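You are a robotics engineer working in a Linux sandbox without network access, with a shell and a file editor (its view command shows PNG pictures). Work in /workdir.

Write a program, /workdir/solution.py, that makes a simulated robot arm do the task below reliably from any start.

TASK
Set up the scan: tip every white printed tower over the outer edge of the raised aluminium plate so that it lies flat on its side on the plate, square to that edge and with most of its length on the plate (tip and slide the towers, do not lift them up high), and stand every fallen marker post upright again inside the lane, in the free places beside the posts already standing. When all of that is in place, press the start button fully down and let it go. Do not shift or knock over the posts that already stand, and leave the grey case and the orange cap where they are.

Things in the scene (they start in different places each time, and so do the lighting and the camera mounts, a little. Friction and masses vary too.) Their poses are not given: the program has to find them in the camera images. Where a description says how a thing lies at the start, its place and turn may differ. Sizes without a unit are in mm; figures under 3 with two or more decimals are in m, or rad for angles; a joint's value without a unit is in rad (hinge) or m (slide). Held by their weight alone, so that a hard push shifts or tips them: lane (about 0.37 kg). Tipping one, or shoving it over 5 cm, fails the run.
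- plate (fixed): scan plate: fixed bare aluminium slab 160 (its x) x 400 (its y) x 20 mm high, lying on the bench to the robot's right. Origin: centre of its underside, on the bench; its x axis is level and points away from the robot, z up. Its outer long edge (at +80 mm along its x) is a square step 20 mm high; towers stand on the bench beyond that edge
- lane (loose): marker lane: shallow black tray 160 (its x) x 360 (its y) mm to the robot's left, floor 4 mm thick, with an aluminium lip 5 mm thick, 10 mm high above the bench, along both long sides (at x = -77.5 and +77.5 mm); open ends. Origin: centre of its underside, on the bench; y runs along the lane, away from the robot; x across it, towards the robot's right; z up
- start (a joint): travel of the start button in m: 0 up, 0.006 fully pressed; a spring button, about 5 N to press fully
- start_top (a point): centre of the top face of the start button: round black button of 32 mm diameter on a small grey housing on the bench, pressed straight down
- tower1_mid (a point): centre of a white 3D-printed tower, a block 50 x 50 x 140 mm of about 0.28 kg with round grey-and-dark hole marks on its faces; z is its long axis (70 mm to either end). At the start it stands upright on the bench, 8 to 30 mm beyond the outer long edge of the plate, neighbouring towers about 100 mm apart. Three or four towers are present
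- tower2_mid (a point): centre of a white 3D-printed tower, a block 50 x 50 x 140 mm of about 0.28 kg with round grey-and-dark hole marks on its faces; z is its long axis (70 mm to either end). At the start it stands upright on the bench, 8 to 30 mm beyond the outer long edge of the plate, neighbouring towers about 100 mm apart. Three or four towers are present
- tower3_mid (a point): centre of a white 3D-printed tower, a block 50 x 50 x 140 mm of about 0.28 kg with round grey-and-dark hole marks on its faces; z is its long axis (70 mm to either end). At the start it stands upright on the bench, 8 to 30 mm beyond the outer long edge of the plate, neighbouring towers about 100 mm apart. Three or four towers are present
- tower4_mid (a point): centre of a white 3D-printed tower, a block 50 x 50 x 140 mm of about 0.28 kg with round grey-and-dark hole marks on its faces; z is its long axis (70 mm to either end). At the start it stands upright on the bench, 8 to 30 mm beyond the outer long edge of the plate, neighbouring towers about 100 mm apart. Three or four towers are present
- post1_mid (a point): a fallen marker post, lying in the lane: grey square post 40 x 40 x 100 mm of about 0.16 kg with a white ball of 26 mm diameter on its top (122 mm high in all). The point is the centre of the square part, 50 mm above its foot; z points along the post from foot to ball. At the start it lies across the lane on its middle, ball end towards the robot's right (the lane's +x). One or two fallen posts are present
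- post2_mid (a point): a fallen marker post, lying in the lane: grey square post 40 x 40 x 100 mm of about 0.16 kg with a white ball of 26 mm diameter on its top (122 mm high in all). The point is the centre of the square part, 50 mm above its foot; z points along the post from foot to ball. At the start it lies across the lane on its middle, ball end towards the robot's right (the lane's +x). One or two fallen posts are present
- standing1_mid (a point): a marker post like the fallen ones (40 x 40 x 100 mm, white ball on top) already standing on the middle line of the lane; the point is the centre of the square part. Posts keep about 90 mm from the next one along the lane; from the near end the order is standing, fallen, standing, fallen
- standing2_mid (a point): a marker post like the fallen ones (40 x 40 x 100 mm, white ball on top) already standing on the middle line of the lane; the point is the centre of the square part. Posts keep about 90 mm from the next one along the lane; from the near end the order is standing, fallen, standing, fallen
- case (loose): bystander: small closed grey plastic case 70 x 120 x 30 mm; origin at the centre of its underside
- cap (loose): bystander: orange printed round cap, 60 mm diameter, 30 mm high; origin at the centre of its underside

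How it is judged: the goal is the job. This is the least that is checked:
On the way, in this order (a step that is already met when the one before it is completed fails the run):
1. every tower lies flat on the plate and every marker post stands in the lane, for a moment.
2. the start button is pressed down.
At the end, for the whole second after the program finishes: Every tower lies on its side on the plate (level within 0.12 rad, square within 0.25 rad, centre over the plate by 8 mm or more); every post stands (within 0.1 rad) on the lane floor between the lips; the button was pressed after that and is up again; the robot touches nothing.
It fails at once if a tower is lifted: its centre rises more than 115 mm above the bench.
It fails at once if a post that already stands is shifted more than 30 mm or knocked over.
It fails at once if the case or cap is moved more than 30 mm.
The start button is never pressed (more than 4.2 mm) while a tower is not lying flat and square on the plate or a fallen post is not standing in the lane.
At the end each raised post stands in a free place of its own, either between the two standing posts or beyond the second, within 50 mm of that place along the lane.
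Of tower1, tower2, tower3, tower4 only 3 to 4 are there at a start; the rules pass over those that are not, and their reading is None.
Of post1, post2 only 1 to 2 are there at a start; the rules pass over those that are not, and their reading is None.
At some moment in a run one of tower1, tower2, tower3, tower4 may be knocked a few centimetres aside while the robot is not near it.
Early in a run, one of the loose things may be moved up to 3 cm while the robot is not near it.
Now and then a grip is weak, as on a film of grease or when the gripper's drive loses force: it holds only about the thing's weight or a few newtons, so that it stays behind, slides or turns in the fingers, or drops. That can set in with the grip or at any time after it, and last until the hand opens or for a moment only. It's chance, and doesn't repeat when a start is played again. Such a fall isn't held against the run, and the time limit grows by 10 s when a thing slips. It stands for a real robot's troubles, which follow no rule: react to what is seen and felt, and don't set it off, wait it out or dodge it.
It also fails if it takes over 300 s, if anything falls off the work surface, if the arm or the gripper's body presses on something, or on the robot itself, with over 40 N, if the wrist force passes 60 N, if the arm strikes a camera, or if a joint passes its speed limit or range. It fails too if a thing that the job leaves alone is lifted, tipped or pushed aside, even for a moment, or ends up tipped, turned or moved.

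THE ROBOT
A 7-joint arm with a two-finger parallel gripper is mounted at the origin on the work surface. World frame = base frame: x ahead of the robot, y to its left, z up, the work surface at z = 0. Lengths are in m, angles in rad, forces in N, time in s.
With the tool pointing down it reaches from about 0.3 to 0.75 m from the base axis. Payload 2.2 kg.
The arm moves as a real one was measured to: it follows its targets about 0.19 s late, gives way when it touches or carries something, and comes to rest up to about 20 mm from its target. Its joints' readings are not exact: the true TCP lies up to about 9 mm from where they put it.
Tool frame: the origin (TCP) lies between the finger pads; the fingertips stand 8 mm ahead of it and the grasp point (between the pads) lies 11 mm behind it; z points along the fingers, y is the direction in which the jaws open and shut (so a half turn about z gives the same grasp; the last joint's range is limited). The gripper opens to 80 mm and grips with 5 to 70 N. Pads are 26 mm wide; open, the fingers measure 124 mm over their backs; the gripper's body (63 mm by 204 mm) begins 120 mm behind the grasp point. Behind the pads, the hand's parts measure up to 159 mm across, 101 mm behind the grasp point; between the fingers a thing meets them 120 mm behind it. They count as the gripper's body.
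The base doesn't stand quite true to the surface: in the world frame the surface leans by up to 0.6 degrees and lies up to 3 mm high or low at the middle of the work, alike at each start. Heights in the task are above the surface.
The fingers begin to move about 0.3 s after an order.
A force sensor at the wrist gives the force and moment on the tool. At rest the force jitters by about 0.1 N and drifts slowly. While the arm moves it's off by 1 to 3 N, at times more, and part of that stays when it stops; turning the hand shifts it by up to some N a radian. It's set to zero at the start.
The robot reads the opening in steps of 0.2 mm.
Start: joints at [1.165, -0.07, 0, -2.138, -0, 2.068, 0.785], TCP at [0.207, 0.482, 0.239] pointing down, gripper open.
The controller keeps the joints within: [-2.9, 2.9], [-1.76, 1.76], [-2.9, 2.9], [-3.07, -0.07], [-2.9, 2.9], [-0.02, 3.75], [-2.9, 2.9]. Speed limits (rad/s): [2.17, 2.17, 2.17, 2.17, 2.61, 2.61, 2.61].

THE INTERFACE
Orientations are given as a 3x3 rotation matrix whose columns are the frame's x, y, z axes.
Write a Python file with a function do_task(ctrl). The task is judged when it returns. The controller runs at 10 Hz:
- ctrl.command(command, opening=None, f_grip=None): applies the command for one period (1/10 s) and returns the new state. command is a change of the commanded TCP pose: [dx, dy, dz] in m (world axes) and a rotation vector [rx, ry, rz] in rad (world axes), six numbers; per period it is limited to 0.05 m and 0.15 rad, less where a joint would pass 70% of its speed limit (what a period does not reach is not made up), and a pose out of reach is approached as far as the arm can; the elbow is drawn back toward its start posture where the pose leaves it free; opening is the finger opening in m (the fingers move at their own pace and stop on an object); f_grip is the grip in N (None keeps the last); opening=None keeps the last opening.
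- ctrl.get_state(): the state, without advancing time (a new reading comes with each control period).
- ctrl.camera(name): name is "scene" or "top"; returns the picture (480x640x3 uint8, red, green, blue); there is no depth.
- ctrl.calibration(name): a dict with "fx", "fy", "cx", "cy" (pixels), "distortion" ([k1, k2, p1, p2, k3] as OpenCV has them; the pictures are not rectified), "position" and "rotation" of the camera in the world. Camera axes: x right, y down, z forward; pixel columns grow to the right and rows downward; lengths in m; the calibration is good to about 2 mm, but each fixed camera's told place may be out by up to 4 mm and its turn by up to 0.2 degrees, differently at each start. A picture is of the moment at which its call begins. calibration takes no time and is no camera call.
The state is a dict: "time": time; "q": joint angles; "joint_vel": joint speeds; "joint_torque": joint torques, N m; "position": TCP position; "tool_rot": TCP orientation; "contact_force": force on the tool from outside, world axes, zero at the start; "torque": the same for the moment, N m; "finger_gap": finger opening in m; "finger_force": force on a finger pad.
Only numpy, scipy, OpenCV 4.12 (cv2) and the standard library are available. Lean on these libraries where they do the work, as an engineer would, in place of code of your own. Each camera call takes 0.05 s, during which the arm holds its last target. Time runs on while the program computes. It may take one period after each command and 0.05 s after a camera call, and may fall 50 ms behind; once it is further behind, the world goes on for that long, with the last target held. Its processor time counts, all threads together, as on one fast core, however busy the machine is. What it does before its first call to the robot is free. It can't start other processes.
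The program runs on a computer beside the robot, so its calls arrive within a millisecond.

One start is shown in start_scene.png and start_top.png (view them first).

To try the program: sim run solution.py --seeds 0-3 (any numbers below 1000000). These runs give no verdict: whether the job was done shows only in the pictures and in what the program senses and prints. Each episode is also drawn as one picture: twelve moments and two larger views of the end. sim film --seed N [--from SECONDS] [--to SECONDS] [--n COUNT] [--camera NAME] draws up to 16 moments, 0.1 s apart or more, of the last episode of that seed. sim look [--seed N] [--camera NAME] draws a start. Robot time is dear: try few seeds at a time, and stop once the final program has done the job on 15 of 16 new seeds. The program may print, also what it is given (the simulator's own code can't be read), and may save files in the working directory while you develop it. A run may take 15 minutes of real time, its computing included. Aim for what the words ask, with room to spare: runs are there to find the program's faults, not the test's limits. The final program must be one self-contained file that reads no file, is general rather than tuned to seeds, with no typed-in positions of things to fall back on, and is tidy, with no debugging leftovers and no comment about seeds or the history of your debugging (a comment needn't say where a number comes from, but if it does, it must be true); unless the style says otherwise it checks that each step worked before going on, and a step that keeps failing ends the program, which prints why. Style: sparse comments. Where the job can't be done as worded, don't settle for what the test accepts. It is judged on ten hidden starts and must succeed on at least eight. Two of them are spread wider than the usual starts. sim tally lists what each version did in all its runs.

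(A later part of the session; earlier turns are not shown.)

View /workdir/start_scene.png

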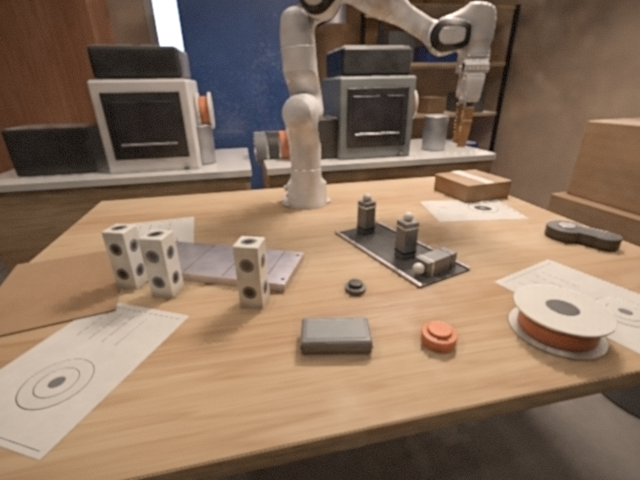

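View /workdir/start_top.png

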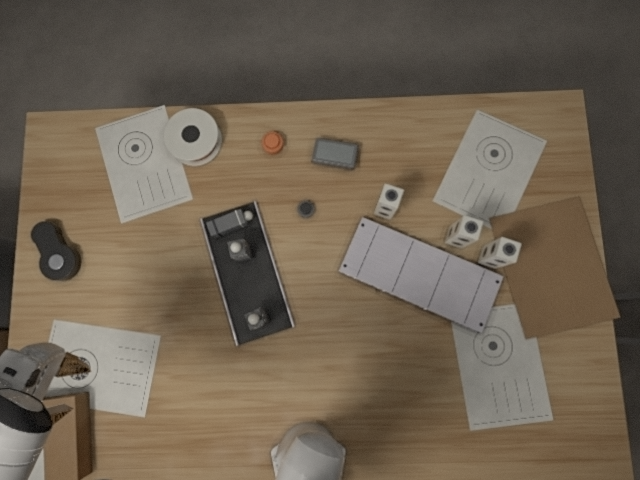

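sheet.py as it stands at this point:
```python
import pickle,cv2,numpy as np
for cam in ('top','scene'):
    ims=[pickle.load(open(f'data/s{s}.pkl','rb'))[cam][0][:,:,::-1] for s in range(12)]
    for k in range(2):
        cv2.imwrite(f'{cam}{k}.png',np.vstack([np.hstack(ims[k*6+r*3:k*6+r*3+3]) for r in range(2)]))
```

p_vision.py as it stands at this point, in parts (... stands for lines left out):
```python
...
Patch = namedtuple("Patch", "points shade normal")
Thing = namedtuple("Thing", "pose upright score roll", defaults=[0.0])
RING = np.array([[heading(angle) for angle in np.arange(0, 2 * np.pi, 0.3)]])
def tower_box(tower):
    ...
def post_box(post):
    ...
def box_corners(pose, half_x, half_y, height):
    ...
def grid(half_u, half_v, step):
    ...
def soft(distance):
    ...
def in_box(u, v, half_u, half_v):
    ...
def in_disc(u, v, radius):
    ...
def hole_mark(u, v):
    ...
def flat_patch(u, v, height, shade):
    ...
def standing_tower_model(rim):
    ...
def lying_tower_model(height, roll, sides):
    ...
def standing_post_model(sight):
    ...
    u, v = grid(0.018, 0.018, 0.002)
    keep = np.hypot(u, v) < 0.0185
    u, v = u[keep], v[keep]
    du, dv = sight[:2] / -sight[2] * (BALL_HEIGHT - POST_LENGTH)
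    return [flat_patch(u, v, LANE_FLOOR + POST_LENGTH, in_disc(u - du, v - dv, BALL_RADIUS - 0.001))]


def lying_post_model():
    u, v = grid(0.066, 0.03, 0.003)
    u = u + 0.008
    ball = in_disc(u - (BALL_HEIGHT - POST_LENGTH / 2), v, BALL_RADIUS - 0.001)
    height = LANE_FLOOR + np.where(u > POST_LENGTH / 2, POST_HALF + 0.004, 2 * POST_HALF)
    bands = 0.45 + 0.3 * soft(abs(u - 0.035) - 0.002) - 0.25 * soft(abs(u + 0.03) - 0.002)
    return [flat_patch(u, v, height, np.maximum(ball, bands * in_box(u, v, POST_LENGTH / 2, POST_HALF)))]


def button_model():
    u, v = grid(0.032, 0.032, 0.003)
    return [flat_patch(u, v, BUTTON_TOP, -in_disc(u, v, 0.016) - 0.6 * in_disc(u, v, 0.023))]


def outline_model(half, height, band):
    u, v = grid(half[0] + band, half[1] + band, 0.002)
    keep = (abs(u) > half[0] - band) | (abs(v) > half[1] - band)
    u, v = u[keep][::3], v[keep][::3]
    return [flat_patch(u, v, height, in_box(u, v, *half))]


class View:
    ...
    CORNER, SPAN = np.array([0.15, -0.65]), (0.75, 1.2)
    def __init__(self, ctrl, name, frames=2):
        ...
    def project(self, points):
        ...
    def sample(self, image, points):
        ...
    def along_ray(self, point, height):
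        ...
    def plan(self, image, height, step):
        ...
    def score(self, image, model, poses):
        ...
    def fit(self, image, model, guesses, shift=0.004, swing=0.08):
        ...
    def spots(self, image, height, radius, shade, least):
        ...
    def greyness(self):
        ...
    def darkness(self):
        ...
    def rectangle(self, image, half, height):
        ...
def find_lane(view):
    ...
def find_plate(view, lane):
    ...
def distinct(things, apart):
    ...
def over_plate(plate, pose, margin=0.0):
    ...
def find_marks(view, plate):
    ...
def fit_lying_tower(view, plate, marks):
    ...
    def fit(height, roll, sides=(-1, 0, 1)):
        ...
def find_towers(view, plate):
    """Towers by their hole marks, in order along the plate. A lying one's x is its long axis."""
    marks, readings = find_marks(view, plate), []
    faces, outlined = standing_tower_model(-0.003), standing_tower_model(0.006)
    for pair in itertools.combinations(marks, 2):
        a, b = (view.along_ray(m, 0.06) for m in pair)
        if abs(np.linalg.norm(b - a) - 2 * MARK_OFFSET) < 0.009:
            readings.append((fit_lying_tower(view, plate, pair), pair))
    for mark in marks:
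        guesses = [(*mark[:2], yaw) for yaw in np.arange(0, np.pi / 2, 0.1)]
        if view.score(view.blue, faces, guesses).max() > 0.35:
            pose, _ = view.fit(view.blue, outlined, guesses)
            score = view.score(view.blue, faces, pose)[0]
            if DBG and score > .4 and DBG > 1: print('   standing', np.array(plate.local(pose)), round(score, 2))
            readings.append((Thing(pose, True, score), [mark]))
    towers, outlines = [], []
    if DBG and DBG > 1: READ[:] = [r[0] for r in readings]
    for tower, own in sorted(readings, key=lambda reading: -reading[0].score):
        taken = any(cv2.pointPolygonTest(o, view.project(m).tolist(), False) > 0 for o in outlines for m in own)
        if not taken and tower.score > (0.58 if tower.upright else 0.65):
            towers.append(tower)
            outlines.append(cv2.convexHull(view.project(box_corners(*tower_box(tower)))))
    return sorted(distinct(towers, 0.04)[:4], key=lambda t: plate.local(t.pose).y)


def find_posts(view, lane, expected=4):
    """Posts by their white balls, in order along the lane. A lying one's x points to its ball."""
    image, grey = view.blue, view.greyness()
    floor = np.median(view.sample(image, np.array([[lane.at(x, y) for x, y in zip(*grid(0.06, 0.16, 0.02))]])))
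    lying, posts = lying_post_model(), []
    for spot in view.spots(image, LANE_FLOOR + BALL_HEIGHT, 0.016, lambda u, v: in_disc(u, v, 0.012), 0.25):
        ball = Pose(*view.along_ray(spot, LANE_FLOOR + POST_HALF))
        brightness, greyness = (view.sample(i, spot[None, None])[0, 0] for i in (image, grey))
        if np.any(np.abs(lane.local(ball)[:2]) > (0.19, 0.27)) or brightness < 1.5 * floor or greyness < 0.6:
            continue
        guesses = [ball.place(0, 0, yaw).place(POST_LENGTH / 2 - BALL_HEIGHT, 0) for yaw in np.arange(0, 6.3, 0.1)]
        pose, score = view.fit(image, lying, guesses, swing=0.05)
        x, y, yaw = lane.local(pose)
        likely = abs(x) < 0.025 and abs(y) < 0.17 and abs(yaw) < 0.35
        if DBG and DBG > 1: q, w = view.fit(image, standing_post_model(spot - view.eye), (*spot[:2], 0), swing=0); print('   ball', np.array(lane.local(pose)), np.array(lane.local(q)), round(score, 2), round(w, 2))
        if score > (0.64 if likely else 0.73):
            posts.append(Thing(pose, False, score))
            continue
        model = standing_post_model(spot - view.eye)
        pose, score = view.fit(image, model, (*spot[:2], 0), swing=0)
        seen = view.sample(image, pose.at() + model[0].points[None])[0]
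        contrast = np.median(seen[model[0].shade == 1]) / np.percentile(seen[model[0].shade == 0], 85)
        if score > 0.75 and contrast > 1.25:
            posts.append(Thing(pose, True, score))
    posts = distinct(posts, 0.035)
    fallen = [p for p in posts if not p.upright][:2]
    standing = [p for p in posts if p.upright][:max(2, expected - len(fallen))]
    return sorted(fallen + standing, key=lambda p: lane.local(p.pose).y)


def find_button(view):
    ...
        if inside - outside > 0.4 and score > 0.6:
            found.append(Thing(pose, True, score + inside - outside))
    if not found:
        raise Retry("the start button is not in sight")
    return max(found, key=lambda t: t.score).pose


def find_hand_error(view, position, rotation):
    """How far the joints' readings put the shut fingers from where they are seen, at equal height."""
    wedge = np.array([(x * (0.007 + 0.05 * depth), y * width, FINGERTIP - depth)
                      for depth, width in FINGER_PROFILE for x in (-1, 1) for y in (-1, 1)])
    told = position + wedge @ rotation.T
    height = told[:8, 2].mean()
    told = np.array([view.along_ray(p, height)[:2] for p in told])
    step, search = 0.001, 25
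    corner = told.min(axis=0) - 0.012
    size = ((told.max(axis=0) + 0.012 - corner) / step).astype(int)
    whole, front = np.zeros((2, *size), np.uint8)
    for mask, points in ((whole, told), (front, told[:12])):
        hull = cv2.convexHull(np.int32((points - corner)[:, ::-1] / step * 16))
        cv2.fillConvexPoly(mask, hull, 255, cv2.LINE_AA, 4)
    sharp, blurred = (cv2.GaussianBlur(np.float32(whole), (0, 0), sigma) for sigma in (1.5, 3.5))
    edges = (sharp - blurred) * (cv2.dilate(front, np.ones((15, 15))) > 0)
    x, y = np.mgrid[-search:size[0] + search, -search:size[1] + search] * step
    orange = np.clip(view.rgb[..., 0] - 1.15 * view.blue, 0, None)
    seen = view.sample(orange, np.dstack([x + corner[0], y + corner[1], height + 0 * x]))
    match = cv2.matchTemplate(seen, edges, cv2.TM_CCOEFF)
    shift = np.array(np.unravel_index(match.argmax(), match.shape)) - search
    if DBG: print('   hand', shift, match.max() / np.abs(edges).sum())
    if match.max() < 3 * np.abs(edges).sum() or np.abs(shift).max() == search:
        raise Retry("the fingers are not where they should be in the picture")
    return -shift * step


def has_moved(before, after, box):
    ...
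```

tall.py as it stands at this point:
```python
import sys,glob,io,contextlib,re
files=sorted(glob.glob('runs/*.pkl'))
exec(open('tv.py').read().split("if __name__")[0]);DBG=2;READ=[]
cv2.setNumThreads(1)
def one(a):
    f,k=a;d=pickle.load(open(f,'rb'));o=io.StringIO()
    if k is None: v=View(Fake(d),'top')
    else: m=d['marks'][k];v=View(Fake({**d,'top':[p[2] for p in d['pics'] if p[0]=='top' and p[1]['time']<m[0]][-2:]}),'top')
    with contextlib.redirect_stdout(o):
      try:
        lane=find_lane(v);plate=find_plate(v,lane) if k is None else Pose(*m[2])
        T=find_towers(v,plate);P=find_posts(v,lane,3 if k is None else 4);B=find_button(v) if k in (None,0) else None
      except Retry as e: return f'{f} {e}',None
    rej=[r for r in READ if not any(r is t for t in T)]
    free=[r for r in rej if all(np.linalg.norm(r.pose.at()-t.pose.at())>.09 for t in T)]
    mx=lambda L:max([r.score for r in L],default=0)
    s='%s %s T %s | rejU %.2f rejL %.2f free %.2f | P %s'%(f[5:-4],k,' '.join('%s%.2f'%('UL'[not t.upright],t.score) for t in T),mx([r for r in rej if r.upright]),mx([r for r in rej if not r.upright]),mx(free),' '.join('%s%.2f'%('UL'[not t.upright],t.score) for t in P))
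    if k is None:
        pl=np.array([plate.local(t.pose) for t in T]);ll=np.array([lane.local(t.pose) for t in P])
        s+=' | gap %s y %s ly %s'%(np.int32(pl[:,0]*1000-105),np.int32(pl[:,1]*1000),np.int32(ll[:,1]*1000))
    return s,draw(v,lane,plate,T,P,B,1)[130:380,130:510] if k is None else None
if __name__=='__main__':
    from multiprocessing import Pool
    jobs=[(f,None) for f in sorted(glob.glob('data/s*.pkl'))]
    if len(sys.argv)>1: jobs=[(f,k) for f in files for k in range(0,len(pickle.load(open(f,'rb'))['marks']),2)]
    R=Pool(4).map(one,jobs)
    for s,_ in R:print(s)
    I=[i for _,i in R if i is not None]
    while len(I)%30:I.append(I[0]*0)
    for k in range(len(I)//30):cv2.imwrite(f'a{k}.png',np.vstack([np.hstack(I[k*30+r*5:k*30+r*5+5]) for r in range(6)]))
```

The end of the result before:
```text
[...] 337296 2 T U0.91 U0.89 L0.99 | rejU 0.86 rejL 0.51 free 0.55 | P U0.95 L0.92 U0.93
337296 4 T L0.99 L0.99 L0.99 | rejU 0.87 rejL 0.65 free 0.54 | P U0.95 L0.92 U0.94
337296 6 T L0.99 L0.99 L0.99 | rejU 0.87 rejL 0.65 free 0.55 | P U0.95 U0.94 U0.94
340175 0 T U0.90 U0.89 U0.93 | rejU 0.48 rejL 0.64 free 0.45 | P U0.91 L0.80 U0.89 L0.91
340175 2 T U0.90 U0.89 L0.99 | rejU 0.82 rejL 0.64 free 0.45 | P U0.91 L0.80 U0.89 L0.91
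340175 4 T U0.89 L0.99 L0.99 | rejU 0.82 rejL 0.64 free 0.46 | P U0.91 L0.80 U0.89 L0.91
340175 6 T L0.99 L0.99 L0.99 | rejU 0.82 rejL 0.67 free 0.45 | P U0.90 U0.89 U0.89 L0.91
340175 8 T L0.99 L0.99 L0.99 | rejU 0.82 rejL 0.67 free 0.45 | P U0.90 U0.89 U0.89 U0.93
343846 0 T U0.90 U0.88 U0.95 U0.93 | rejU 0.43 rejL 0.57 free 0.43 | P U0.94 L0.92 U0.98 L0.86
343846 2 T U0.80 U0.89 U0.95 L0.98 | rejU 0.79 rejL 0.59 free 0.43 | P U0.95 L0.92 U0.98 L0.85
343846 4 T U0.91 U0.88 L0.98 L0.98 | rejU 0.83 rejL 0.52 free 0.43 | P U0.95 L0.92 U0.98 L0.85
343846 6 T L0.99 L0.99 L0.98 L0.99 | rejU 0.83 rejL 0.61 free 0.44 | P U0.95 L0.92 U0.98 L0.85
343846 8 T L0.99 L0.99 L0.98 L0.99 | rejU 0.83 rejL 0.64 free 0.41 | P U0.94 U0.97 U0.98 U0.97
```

```bash
cd /workdir; sed -i 's/tower.score > (0.58 if tower.upright else 0.65)/tower.score > (0.74 if tower.upright else 0.78)/' p_vision.py; export OMP_NUM_THREADS=1; python3 tall.py >/dev/null; python3 - <<'E'
import pickle,cv2,numpy as np
o=[cv2.resize(np.mean(pickle.load(open(f'data/s{s}.pkl','rb'))['top'],0).astype(np.uint8)[140:350,140:350,::-1],None,fx=3,fy=3,interpolation=cv2.INTER_CUBIC) for s in (137,121,123)]
cv2.imwrite('a.png',np.hstack(o))
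E
```

View /workdir/a.png

View /workdir/a0.png

View /workdir/a1.png

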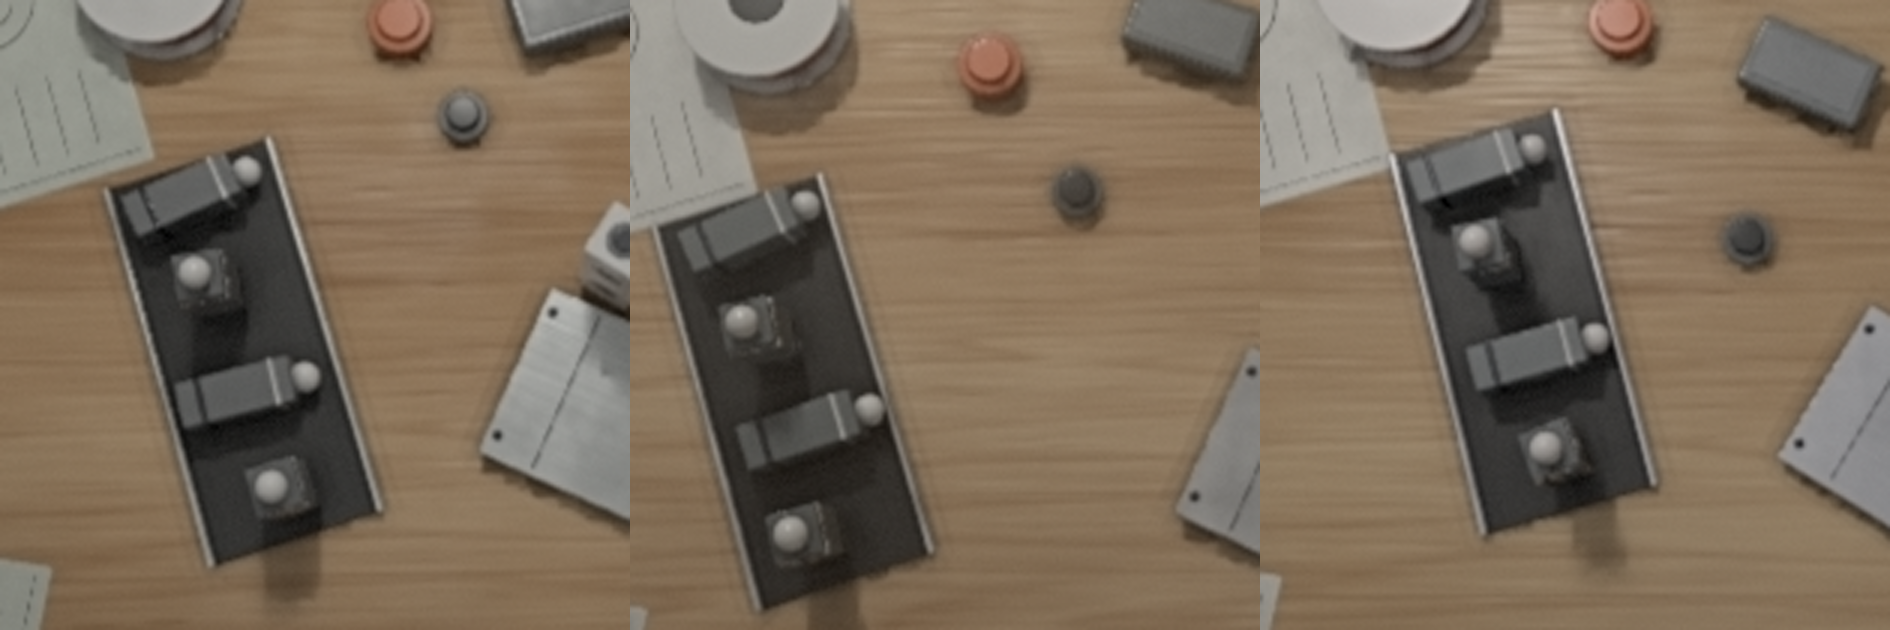

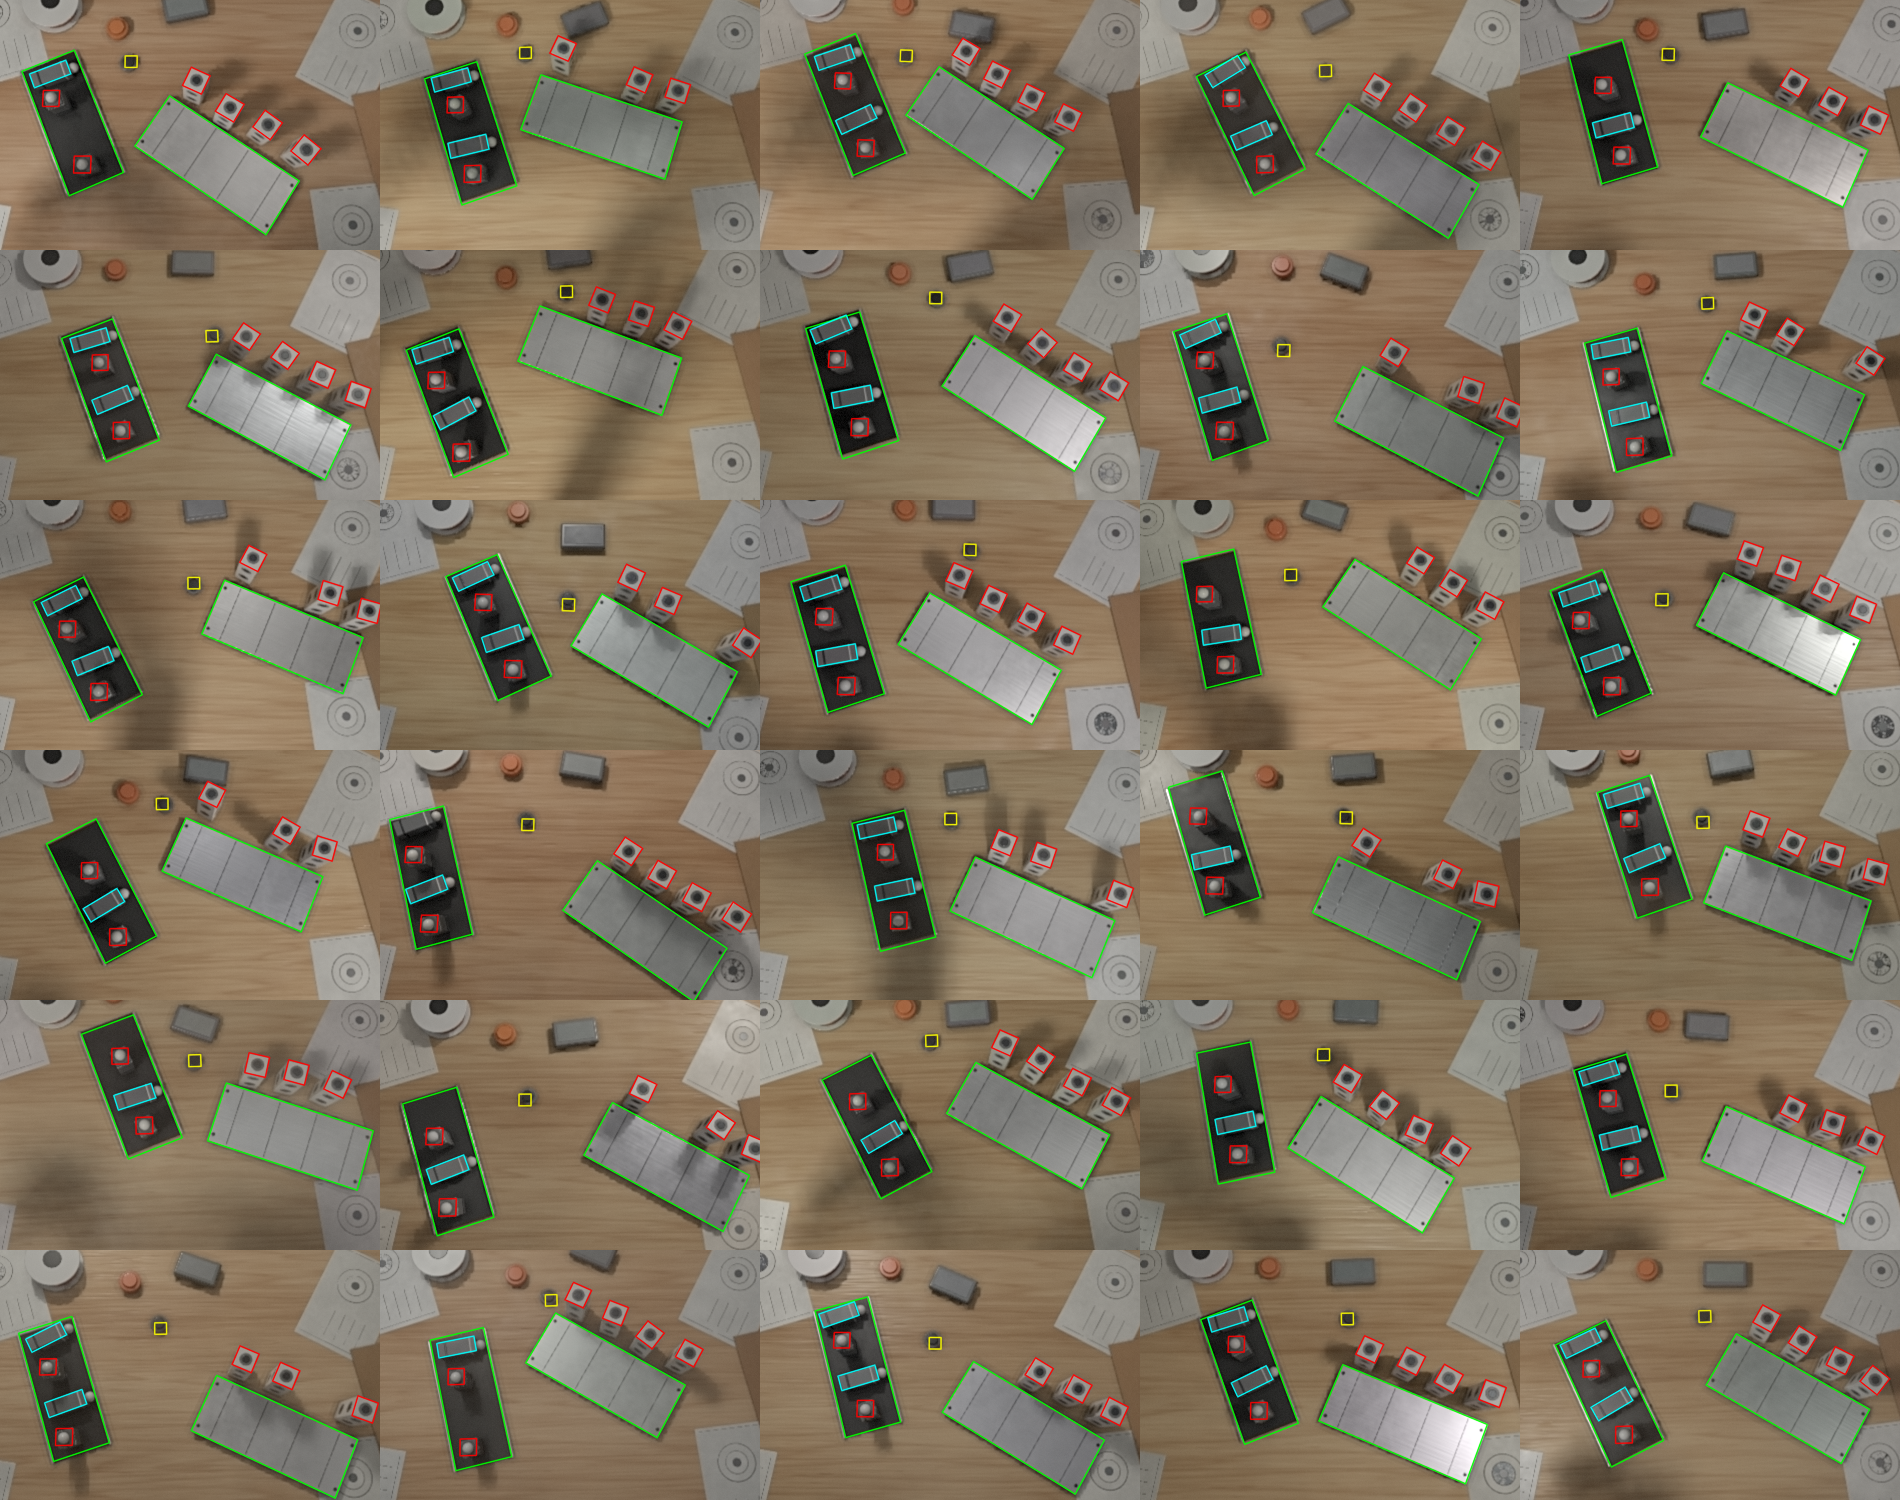

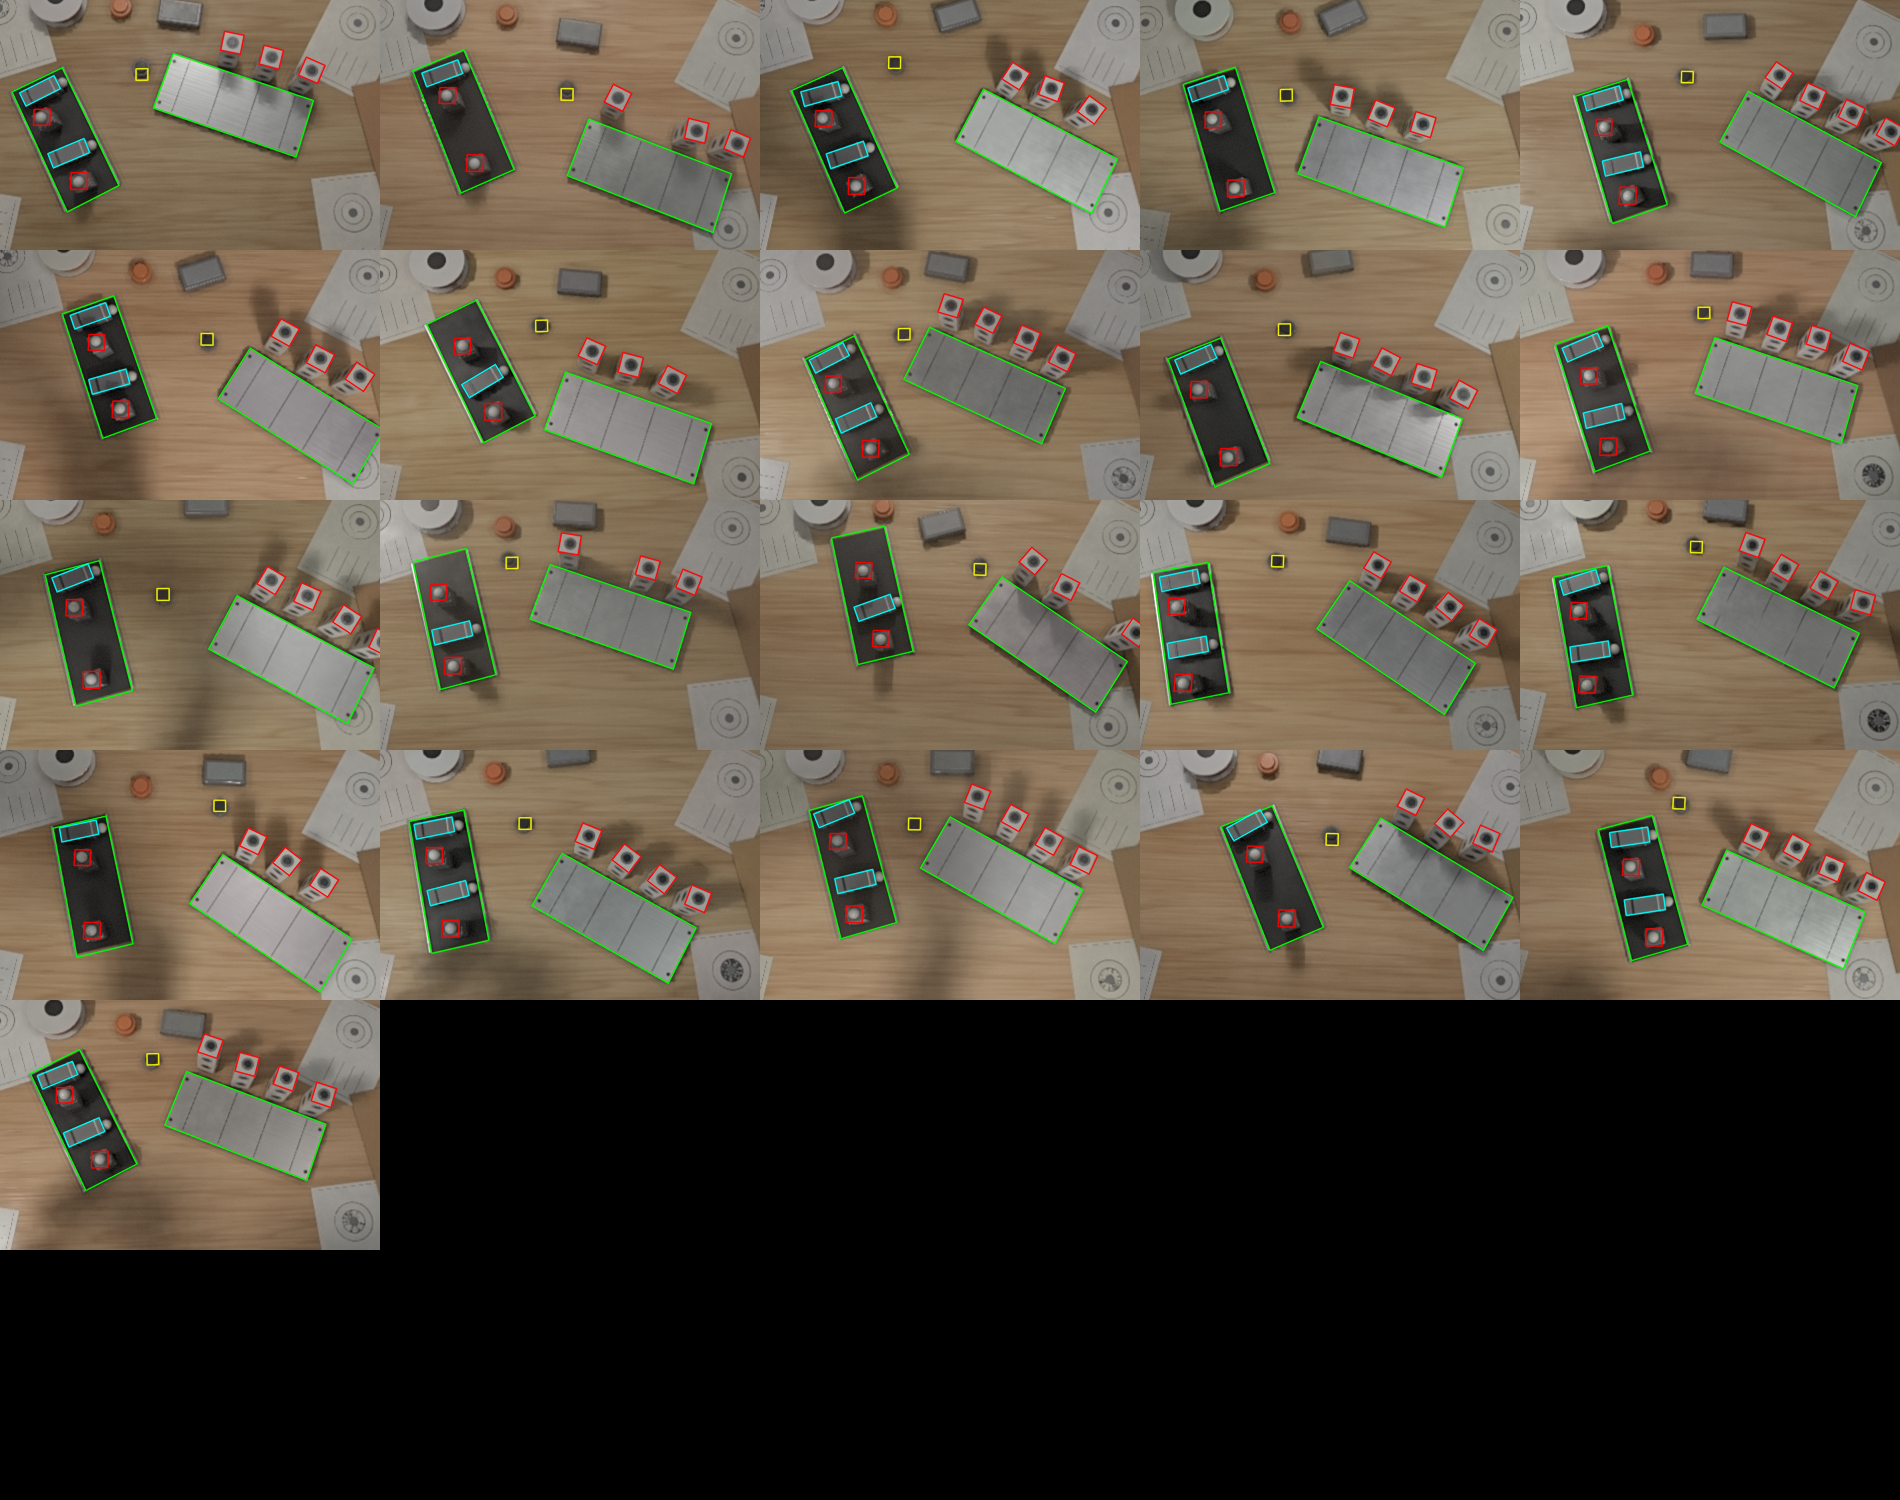

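```bash
cd /workdir; python3 - <<'E'
s=open('p_vision.py').read()
a=s.index("def lying_post_model");b=s.index("def outline_model")
s=s[:a]+'''def lying_post_model(left, right):
    """The post and so much dark floor to either side of it."""
    u, v = grid(0.066, 0.03, 0.003)
    keep = (v < POST_HALF + left) & (v > -POST_HALF - right)
    u, v = u[keep] + 0.008, v[keep]
    ball = in_disc(u - (BALL_HEIGHT - POST_LENGTH / 2), v, BALL_RADIUS - 0.001)
    height = LANE_FLOOR + np.where(u > POST_LENGTH / 2, POST_HALF + 0.004, 2 * POST_HALF)
    bands = 0.45 + 0.3 * soft(abs(u - 0.035) - 0.002) - 0.25 * soft(abs(u + 0.03) - 0.002)
    return [flat_patch(u, v, height, np.maximum(ball, bands * in_box(u, v, POST_LENGTH / 2, POST_HALF)))]


def button_model():
    u, v = grid(0.032, 0.032, 0.003)
    return [flat_patch(u, v, 0.006, in_disc(u, v, 0.024))]


'''+s[b:]
a=s.index("def find_posts");b=s.index("def find_hand_error")
s=s[:a]+'''def fit_lying_post(view, image, ball):
    """Either side may be left out of the match, as it can be seen against something bright."""
    guesses = [ball.place(0, 0, yaw).place(POST_LENGTH / 2 - BALL_HEIGHT, 0) for yaw in np.arange(0, 6.3, 0.1)]
    fits = []
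    for margins in ((0.011, 0.011), (0.011, -0.003), (-0.003, 0.011)):
        model = lying_post_model(*margins)
        if view.score(image, model, guesses).max() > 0.45:
            pose, score = view.fit(image, model, guesses, swing=0.05)
            fits.append(Thing(pose, False, score - 0.04 * (min(margins) < 0)))
    return max(fits, key=lambda fit: fit.score, default=None)


def fit_standing_post(view, spot):
    model = standing_post_model(spot - view.eye)
    pose, score = view.fit(view.blue, model, (*spot[:2], 0), swing=0)
    seen, shade = view.sample(view.blue, pose.at() + model[0].points[None])[0], model[0].shade
    stands_out = np.median(seen[shade == 1]) > 1.25 * np.percentile(seen[shade == 0], 85)
    return Thing(pose, True, score) if stands_out and score > 0.75 else None


def find_posts(view, lane, expected):
    """Posts by their white balls, in order along the lane. A lying one's x points to its ball."""
    grey, posts = view.greyness(), []
    floor = np.median(view.sample(view.blue, np.array([[lane.at(x, y) for x, y in zip(*grid(0.06, 0.16, 0.02))]])))
    image = floor + grey * (view.blue - floor)  # the bench made as dark as the lane
    for spot in view.spots(image, LANE_FLOOR + BALL_HEIGHT, 0.016, lambda u, v: in_disc(u, v, 0.012), 0.25):
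        ball = Pose(*view.along_ray(spot, LANE_FLOOR + POST_HALF)[:2], 0)
        brightness = view.sample(image, spot[None, None])[0, 0]
        if np.any(np.abs(lane.local(ball)[:2]) > (0.19, 0.27)) or brightness < 1.5 * floor:
            continue
        post = fit_lying_post(view, image, ball)
        if post:
            as_at_start = np.all(np.abs(lane.local(post.pose)) < (0.025, 0.17, 0.35))
            if DBG and DBG > 1: BALLS.append((post, as_at_start))
            if post.score > (0.64 if as_at_start else 0.74):
                posts.append(post)
                continue
        posts.append(fit_standing_post(view, spot))
    posts = distinct(filter(None, posts), 0.035)
    fallen = [p for p in posts if not p.upright][:2]
    standing = [p for p in posts if p.upright][:max(2, expected - len(fallen))]
    return sorted(fallen + standing, key=lambda p: lane.local(p.pose).y)


def find_button(view):
    """A small round patch of dark grey on the bare bench."""
    grey, red, model, found = view.greyness(), view.rgb[..., 0].copy(), button_model(), []
    for spot in view.spots(grey, 0.006, 0.032, lambda u, v: in_disc(u, v, 0.024), 0.55):
        pose, score = view.fit(grey, model, (*spot[:2], 0), swing=0)
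        housing, bench = (np.median(view.sample(red, pose.at(z=0.006) + r * RING)) for r in (0.019, 0.036))
        if DBG and DBG > 1: BUT.append((round(score, 2), round(float(housing / bench), 2)))
        if score > 0.65 and housing < 0.85 * bench:
            found.append(Thing(pose, True, score))
    if not found:
        raise Retry("the start button is not in sight")
    return max(found, key=lambda t: t.score).pose


'''+s[b:]
open('p_vision.py','w').write(s)
s=open('tall.py').read()
s=s.replace("READ=[]","READ=[];BALLS=[];BUT=[]").replace("o=io.StringIO()","o=io.StringIO();BALLS.clear();BUT.clear();t0=time.process_time()")
a=s.index("    s='%s %s T");b=s.index("    return s,draw")
s=s[:a]+'''    fr=[(p,l) for p,l in BALLS if all(np.linalg.norm(p.pose.at()-q.pose.at())>.035 for q in P)]
    s='%s %s %.1fs T %s free %.2f | P %s rej likely %.2f other %.2f | B %s'%(f[5:-4],k,time.process_time()-t0,''.join('UL'[not t.upright] for t in T),mx(free),' '.join('%s%.2f'%('UL'[not t.upright],t.score) for t in P),mx([p for p,l in fr if l]),mx([p for p,l in fr if not l]),sorted(BUT)[::-1][:2])
    if B is not None and k==0: s+=str(np.array(B))
'''+s[b:]
open('tall.py','w').write(s)
E
export OMP_NUM_THREADS=1; python3 tall.py; python3 tall.py runs | awk 'NR%2'
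```

```text
s0 None 2.5s T UUUU free 0.56 | P U0.97 U0.93 L0.91 L0.75 rej likely 0.00 other 0.72 | B [(0.97, 0.56), (0.6, 1.27)]
s1 None 2.0s T UUU free 0.55 | P U0.95 L0.94 U0.97 L0.91 rej likely 0.46 other 0.75 | B [(0.96, 0.53), (0.62, 1.27)]
s10 None 2.2s T UUUU free 0.42 | P U0.96 L0.95 U0.96 L0.92 rej likely 0.00 other 0.74 | B [(0.93, 0.68), (0.57, 1.22)]
s100 None 1.7s T UUUU free 0.47 | P U0.97 L0.95 U0.96 L0.91 rej likely 0.00 other 0.75 | B [(0.9, 0.65), (0.62, 1.34)]
s101 None 2.2s T UUU free 0.59 | P U0.98 L0.94 U0.98 L0.75 rej likely 0.00 other 0.66 | B [(0.93, 0.55), (0.59, 1.23)]
s102 None 1.8s T UUUU free 0.49 | P U0.96 L0.89 U0.94 L0.93 rej likely 0.00 other 0.74 | B [(0.96, 0.63), (0.63, 0.87)]
s103 None 1.8s T UUU free 0.58 | P U0.91 L0.91 U0.93 L0.91 rej likely 0.00 other 0.74 | B [(0.88, 0.46), (0.61, 1.38)]
s104 None 1.5s T UUUU free 0.66 | P U0.97 L0.96 U0.97 L0.93 rej likely 0.00 other 0.74 | B [(0.98, 0.6), (0.61, 1.02)]
s105 None 2.6s T UUU free 0.48 | P U0.94 L0.90 U0.89 L0.86 rej likely 0.00 other 0.76 | B [(0.98, 0.62), (0.61, 1.1)]
s106 None 2.0s T UUU free 0.53 | P U0.93 L0.81 U0.94 L0.92 rej likely 0.00 other 0.75 | B [(0.98, 0.56), (0.58, 1.08)]
s107 None 1.3s T UUU free 0.56 | P U0.94 L0.89 U0.95 L0.91 rej likely 0.00 other 0.70 | B [(0.97, 0.66), (0.62, 1.22)]
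s108 None 1.5s T UUU free 0.53 | P U0.96 L0.84 U0.91 L0.91 rej likely 0.00 other 0.75 | B [(0.99, 0.61), (0.56, 1.19)]
s109 None 2.8s T UUUU free 0.46 | P U0.96 L0.93 U0.98 L0.90 rej likely 0.00 other 0.75 | B [(0.95, 0.59), (0.59, 1.22)]
s11 None 1.7s T UUU free 0.57 | P U0.98 L0.94 U0.98 L0.75 rej likely 0.00 other 0.69 | B [(0.93, 0.53), (0.61, 1.28)]
s110 None 1.8s T UUUU free 0.61 | P U0.97 L0.95 U0.96 L0.93 rej likely 0.00 other 0.76 | B [(0.98, 0.68), (0.67, 1.06)]
s111 None 1.2s T UUU free 0.56 | P U0.96 L0.94 U0.97 L0.75 rej likely 0.00 other 0.70 | B [(0.96, 0.56), (0.56, 1.25)]
s112 None 1.7s T UUUU free 0.51 | P U0.93 L0.84 U0.92 L0.88 rej likely 0.00 other 0.74 | B [(0.97, 0.62), (0.58, 1.17)]
s113 None 2.2s T UUU free 0.61 | P U0.94 L0.90 U0.98 L0.94 rej likely 0.00 other 0.72 | B [(0.93, 0.6), (0.61, 1.35)]
s114 None 1.6s T UUU free 0.51 | P U0.91 L0.82 U0.88 L0.74 rej likely 0.00 other 0.67 | B [(0.98, 0.54), (0.57, 1.16)]
s115 None 1.7s T UUUU free 0.48 | P U0.95 L0.93 U0.92 L0.86 rej likely 0.00 other 0.74 | B [(0.99, 0.63), (0.62, 1.0)]
s116 None 1.4s T UUU free 0.58 | P U0.98 L0.92 U0.97 rej likely 0.00 other 0.74 | B [(0.9, 0.66), (0.59, 1.06)]
s117 None 1.8s T UUU free 0.57 | P U0.97 L0.93 U0.94 L0.75 rej likely 0.00 other 0.74 | B [(0.97, 0.69), (0.61, 0.84)]
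s118 None 1.2s T UUUU free 0.60 | P U0.97 L0.86 U0.94 rej likely 0.00 other 0.74 | B [(0.98, 0.57), (0.63, 1.37)]
s119 None 2.2s T UUUU free 0.56 | P U0.98 L0.91 U0.98 L0.75 rej likely 0.00 other 0.73 | B [(0.97, 0.48), (0.56, 1.16)]
s120 None 1.7s T UUU free 0.50 | P U0.96 L0.94 U0.98 L0.93 rej likely 0.00 other 0.75 | B [(0.96, 0.61), (0.57, 1.23)]
s121 None 1.7s T UUU free 0.48 | P U0.94 L0.89 U0.90 L0.87 rej likely 0.00 other 0.74 | B [(0.91, 0.64), (0.59, 1.14)]
s122 None 2.1s T UUUU free 0.55 | P U0.95 U0.93 L0.87 L0.75 rej likely 0.00 other 0.74 | B [(0.95, 0.65), (0.58, 1.17)]
s123 None 1.7s T UUU free 0.56 | P U0.93 L0.90 U0.90 L0.83 rej likely 0.00 other 0.75 | B [(0.99, 0.65), (0.64, 1.05)]
s124 None 1.7s T UUUU free 0.49 | P U0.97 L0.88 U0.97 L0.93 rej likely 0.00 other 0.74 | B [(0.97, 0.62), (0.6, 1.39)]
s125 None 1.6s T UUUU free 0.44 | P U0.94 L0.87 U0.94 L0.92 rej likely 0.00 other 0.74 | B [(0.9, 0.64), (0.64, 1.02)]
s126 None 1.9s T UUU free 0.55 | P U0.94 L0.93 U0.92 L0.93 rej likely 0.00 other 0.76 | B [(0.99, 0.71), (0.61, 0.85)]
s127 None 1.8s T UUU free 0.52 | P U0.96 U0.94 L0.92 L0.75 rej likely 0.00 other 0.72 | B [(0.96, 0.62), (0.58, 1.1)]
s128 None 1.6s T UUU free 0.57 | P U0.98 L0.94 U0.98 L0.89 rej likely 0.00 other 0.74 | B [(0.96, 0.67), (0.6, 1.12)]
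s129 None 1.8s T UUU free 0.56 | P U0.97 U0.98 L0.90 rej likely 0.00 other 0.74 | B [(0.97, 0.57), (0.57, 1.27)]
s130 None 1.7s T UUUU free 0.50 | P U0.92 L0.85 U0.90 L0.86 rej likely 0.00 other 0.75 | B [(0.98, 0.64), (0.58, 1.51)]
s131 None 1.4s T UUU free 0.43 | P U0.96 L0.92 U0.97 L0.89 rej likely 0.00 other 0.75 | B [(0.97, 0.59), (0.62, 1.29)]
s132 None 1.8s T UUU free 0.55 | P U0.94 L0.87 U0.93 L0.74 rej likely 0.00 other 0.74 | B [(0.95, 0.56), (0.58, 1.18)]
s133 None 1.6s T UUUU free 0.43 | P U0.94 L0.90 U0.93 L0.92 rej likely 0.00 other 0.73 | B [(0.86, 0.58), (0.61, 1.24)]
s134 None 1.5s T UUUU free 0.59 | P U0.96 U0.96 L0.95 rej likely 0.00 other 0.72 | B [(0.95, 0.55), (0.58, 1.12)]
s135 None 1.4s T UUUU free 0.48 | P U0.95 L0.90 U0.92 L0.91 rej likely 0.00 other 0.75 | B [(0.92, 0.61), (0.61, 1.29)]
s136 None 1.3s T UUUU free 0.49 | P U0.92 U0.97 L0.91 L0.76 rej likely 0.00 other 0.73 | B [(0.93, 0.64), (0.62, 1.43)]
s137 None 1.8s T UUUU free 0.49 | P U0.96 L0.92 U0.94 L0.93 rej likely 0.00 other 0.75 | B [(0.99, 0.75), (0.62, 1.26)]
s138 None 1.6s T UUU free 0.54 | P U0.93 L0.92 U0.90 rej likely 0.00 other 0.73 | B [(0.94, 0.68), (0.61, 0.73)]
s139 None 1.2s T UUU free 0.51 | P U0.94 L0.90 U0.91 rej likely 0.45 other 0.70 | B [(0.96, 0.58), (0.58, 1.11)]
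s2 None 1.7s T UUUU free 0.50 | P U0.90 L0.85 U0.88 L0.80 rej likely 0.00 other 0.75 | B [(0.97, 0.5), (0.59, 1.21)]
s3 None 1.8s T UUUU free 0.40 | P U0.91 L0.91 U0.90 L0.87 rej likely 0.00 other 0.75 | B [(0.97, 0.53), (0.59, 1.08)]
s4 None 1.4s T UUU free 0.58 | P U0.96 U0.96 L0.93 L0.74 rej likely 0.00 other 0.65 | B [(0.97, 0.58), (0.6, 1.36)]
s5 None 2.1s T UUUU free 0.57 | P U0.95 L0.92 U0.94 L0.91 rej likely 0.00 other 0.68 | B [(0.96, 0.57), (0.58, 1.49)]
s6 None 1.8s T UUUU free 0.43 | P U0.94 L0.92 U0.98 L0.93 rej likely 0.00 other 0.76 | B [(0.93, 0.63), (0.61, 1.26)]
s7 None 1.2s T UUU free 0.60 | P U0.95 U0.93 L0.93 rej likely 0.00 other 0.70 | B [(0.99, 0.62), (0.57, 1.18)]
s8 None 2.2s T UUUU free 0.68 | P U0.94 L0.94 U0.97 L0.86 rej likely 0.00 other 0.72 | B [(0.99, 0.62), (0.59, 1.15)]
s9 None 1.9s T UUUU free 0.54 | P U0.94 L0.92 U0.91 L0.89 rej likely 0.00 other 0.70 | B [(0.95, 0.64), (0.61, 1.27)]
306891 0 2.0s T UUU free 0.56 | P U0.95 L0.94 U0.96 L0.91 rej likely 0.46 other 0.75 | B [(0.96, 0.54), (0.62, 1.28)][0.711 0.063 0.   ]
306891 4 1.4s T LLL free 0.55 | P U0.96 L0.94 U0.97 L0.91 rej likely 0.00 other 0.75 | B []
306891 8 1.2s T LLL free 0.55 | P U0.96 U0.97 U0.96 L0.75 rej likely 0.00 other 0.73 | B []
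314957 2 1.3s T UUUL free 0.50 | P U0.92 L0.92 U0.90 L0.88 rej likely 0.00 other 0.75 | B []
314957 6 1.4s T LLLL free 0.50 | P U0.92 L0.92 U0.90 L0.88 rej likely 0.00 other 0.75 | B []
314957 10 1.1s T LLLL free 0.52 | P U0.93 U0.92 U0.93 L0.75 rej likely 0.00 other 0.69 | B []
315794 2 1.6s T UUUL free 0.56 | P U0.96 L0.92 U0.93 L0.91 rej likely 0.00 other 0.67 | B []
315794 6 1.5s T LUUL free 0.57 | P U0.96 L0.91 U0.94 L0.91 rej likely 0.00 other 0.73 | B []
315794 10 1.4s T LLLL free 0.56 | P U0.96 L0.89 U0.94 L0.91 rej likely 0.55 other 0.67 | B []
315794 14 1.1s T LLLL free 0.57 | P U0.96 U0.94 U0.94 U0.94 rej likely 0.00 other 0.67 | B []
316571 2 1.3s T UUUL free 0.42 | P U0.90 L0.84 U0.88 L0.80 rej likely 0.00 other 0.74 | B []
316571 6 1.3s T LLLL free 0.40 | P U0.90 L0.84 U0.88 L0.80 rej likely 0.00 other 0.74 | B []
316571 10 1.0s T LLLL free 0.47 | P U0.90 U0.91 U0.88 U0.85 rej likely 0.00 other 0.69 | B []
326484 2 1.3s T UUUL free 0.45 | P U0.97 L0.88 U0.96 L0.92 rej likely 0.00 other 0.74 | B []
326484 6 1.3s T LUUL free 0.47 | P U0.97 L0.88 U0.97 L0.92 rej likely 0.00 other 0.74 | B []
329835 0 1.7s T UUUU free 0.39 | P U0.91 L0.91 U0.90 L0.87 rej likely 0.00 other 0.75 | B [(0.97, 0.53), (0.59, 1.1)][0.713 0.007 0.   ]
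329835 4 1.4s T ULLL free 0.40 | P U0.91 L0.91 U0.90 L0.87 rej likely 0.00 other 0.75 | B []
329835 8 1.2s T LLLL free 0.48 | P U0.91 U0.91 L0.88 L0.75 rej likely 0.00 other 0.72 | B []
337296 0 1.6s T UUU free 0.54 | P U0.95 L0.92 U0.94 rej likely 0.00 other 0.73 | B [(0.99, 0.67), (0.6, 0.84)][ 0.706 -0.034  0.   ]
337296 4 1.4s T LLL free 0.54 | P U0.95 L0.92 U0.94 rej likely 0.00 other 0.73 | B []
340175 0 1.3s T UUU free 0.45 | P U0.91 L0.81 U0.89 L0.91 rej likely 0.00 other 0.74 | B [(0.93, 0.58), (0.86, 1.03)][0.712 0.087 0.   ]
340175 4 1.1s T ULL free 0.46 | P U0.91 L0.81 U0.89 L0.91 rej likely 0.00 other 0.74 | B []
340175 8 0.9s T LLL free 0.45 | P U0.90 U0.89 U0.93 L0.74 rej likely 0.00 other 0.71 | B []
343846 2 1.6s T UUUL free 0.43 | P U0.95 L0.93 U0.98 L0.93 rej likely 0.00 other 0.76 | B []
343846 6 1.5s T LLLL free 0.44 | P U0.95 L0.92 U0.98 L0.93 rej likely 0.00 other 0.76 | B []
```

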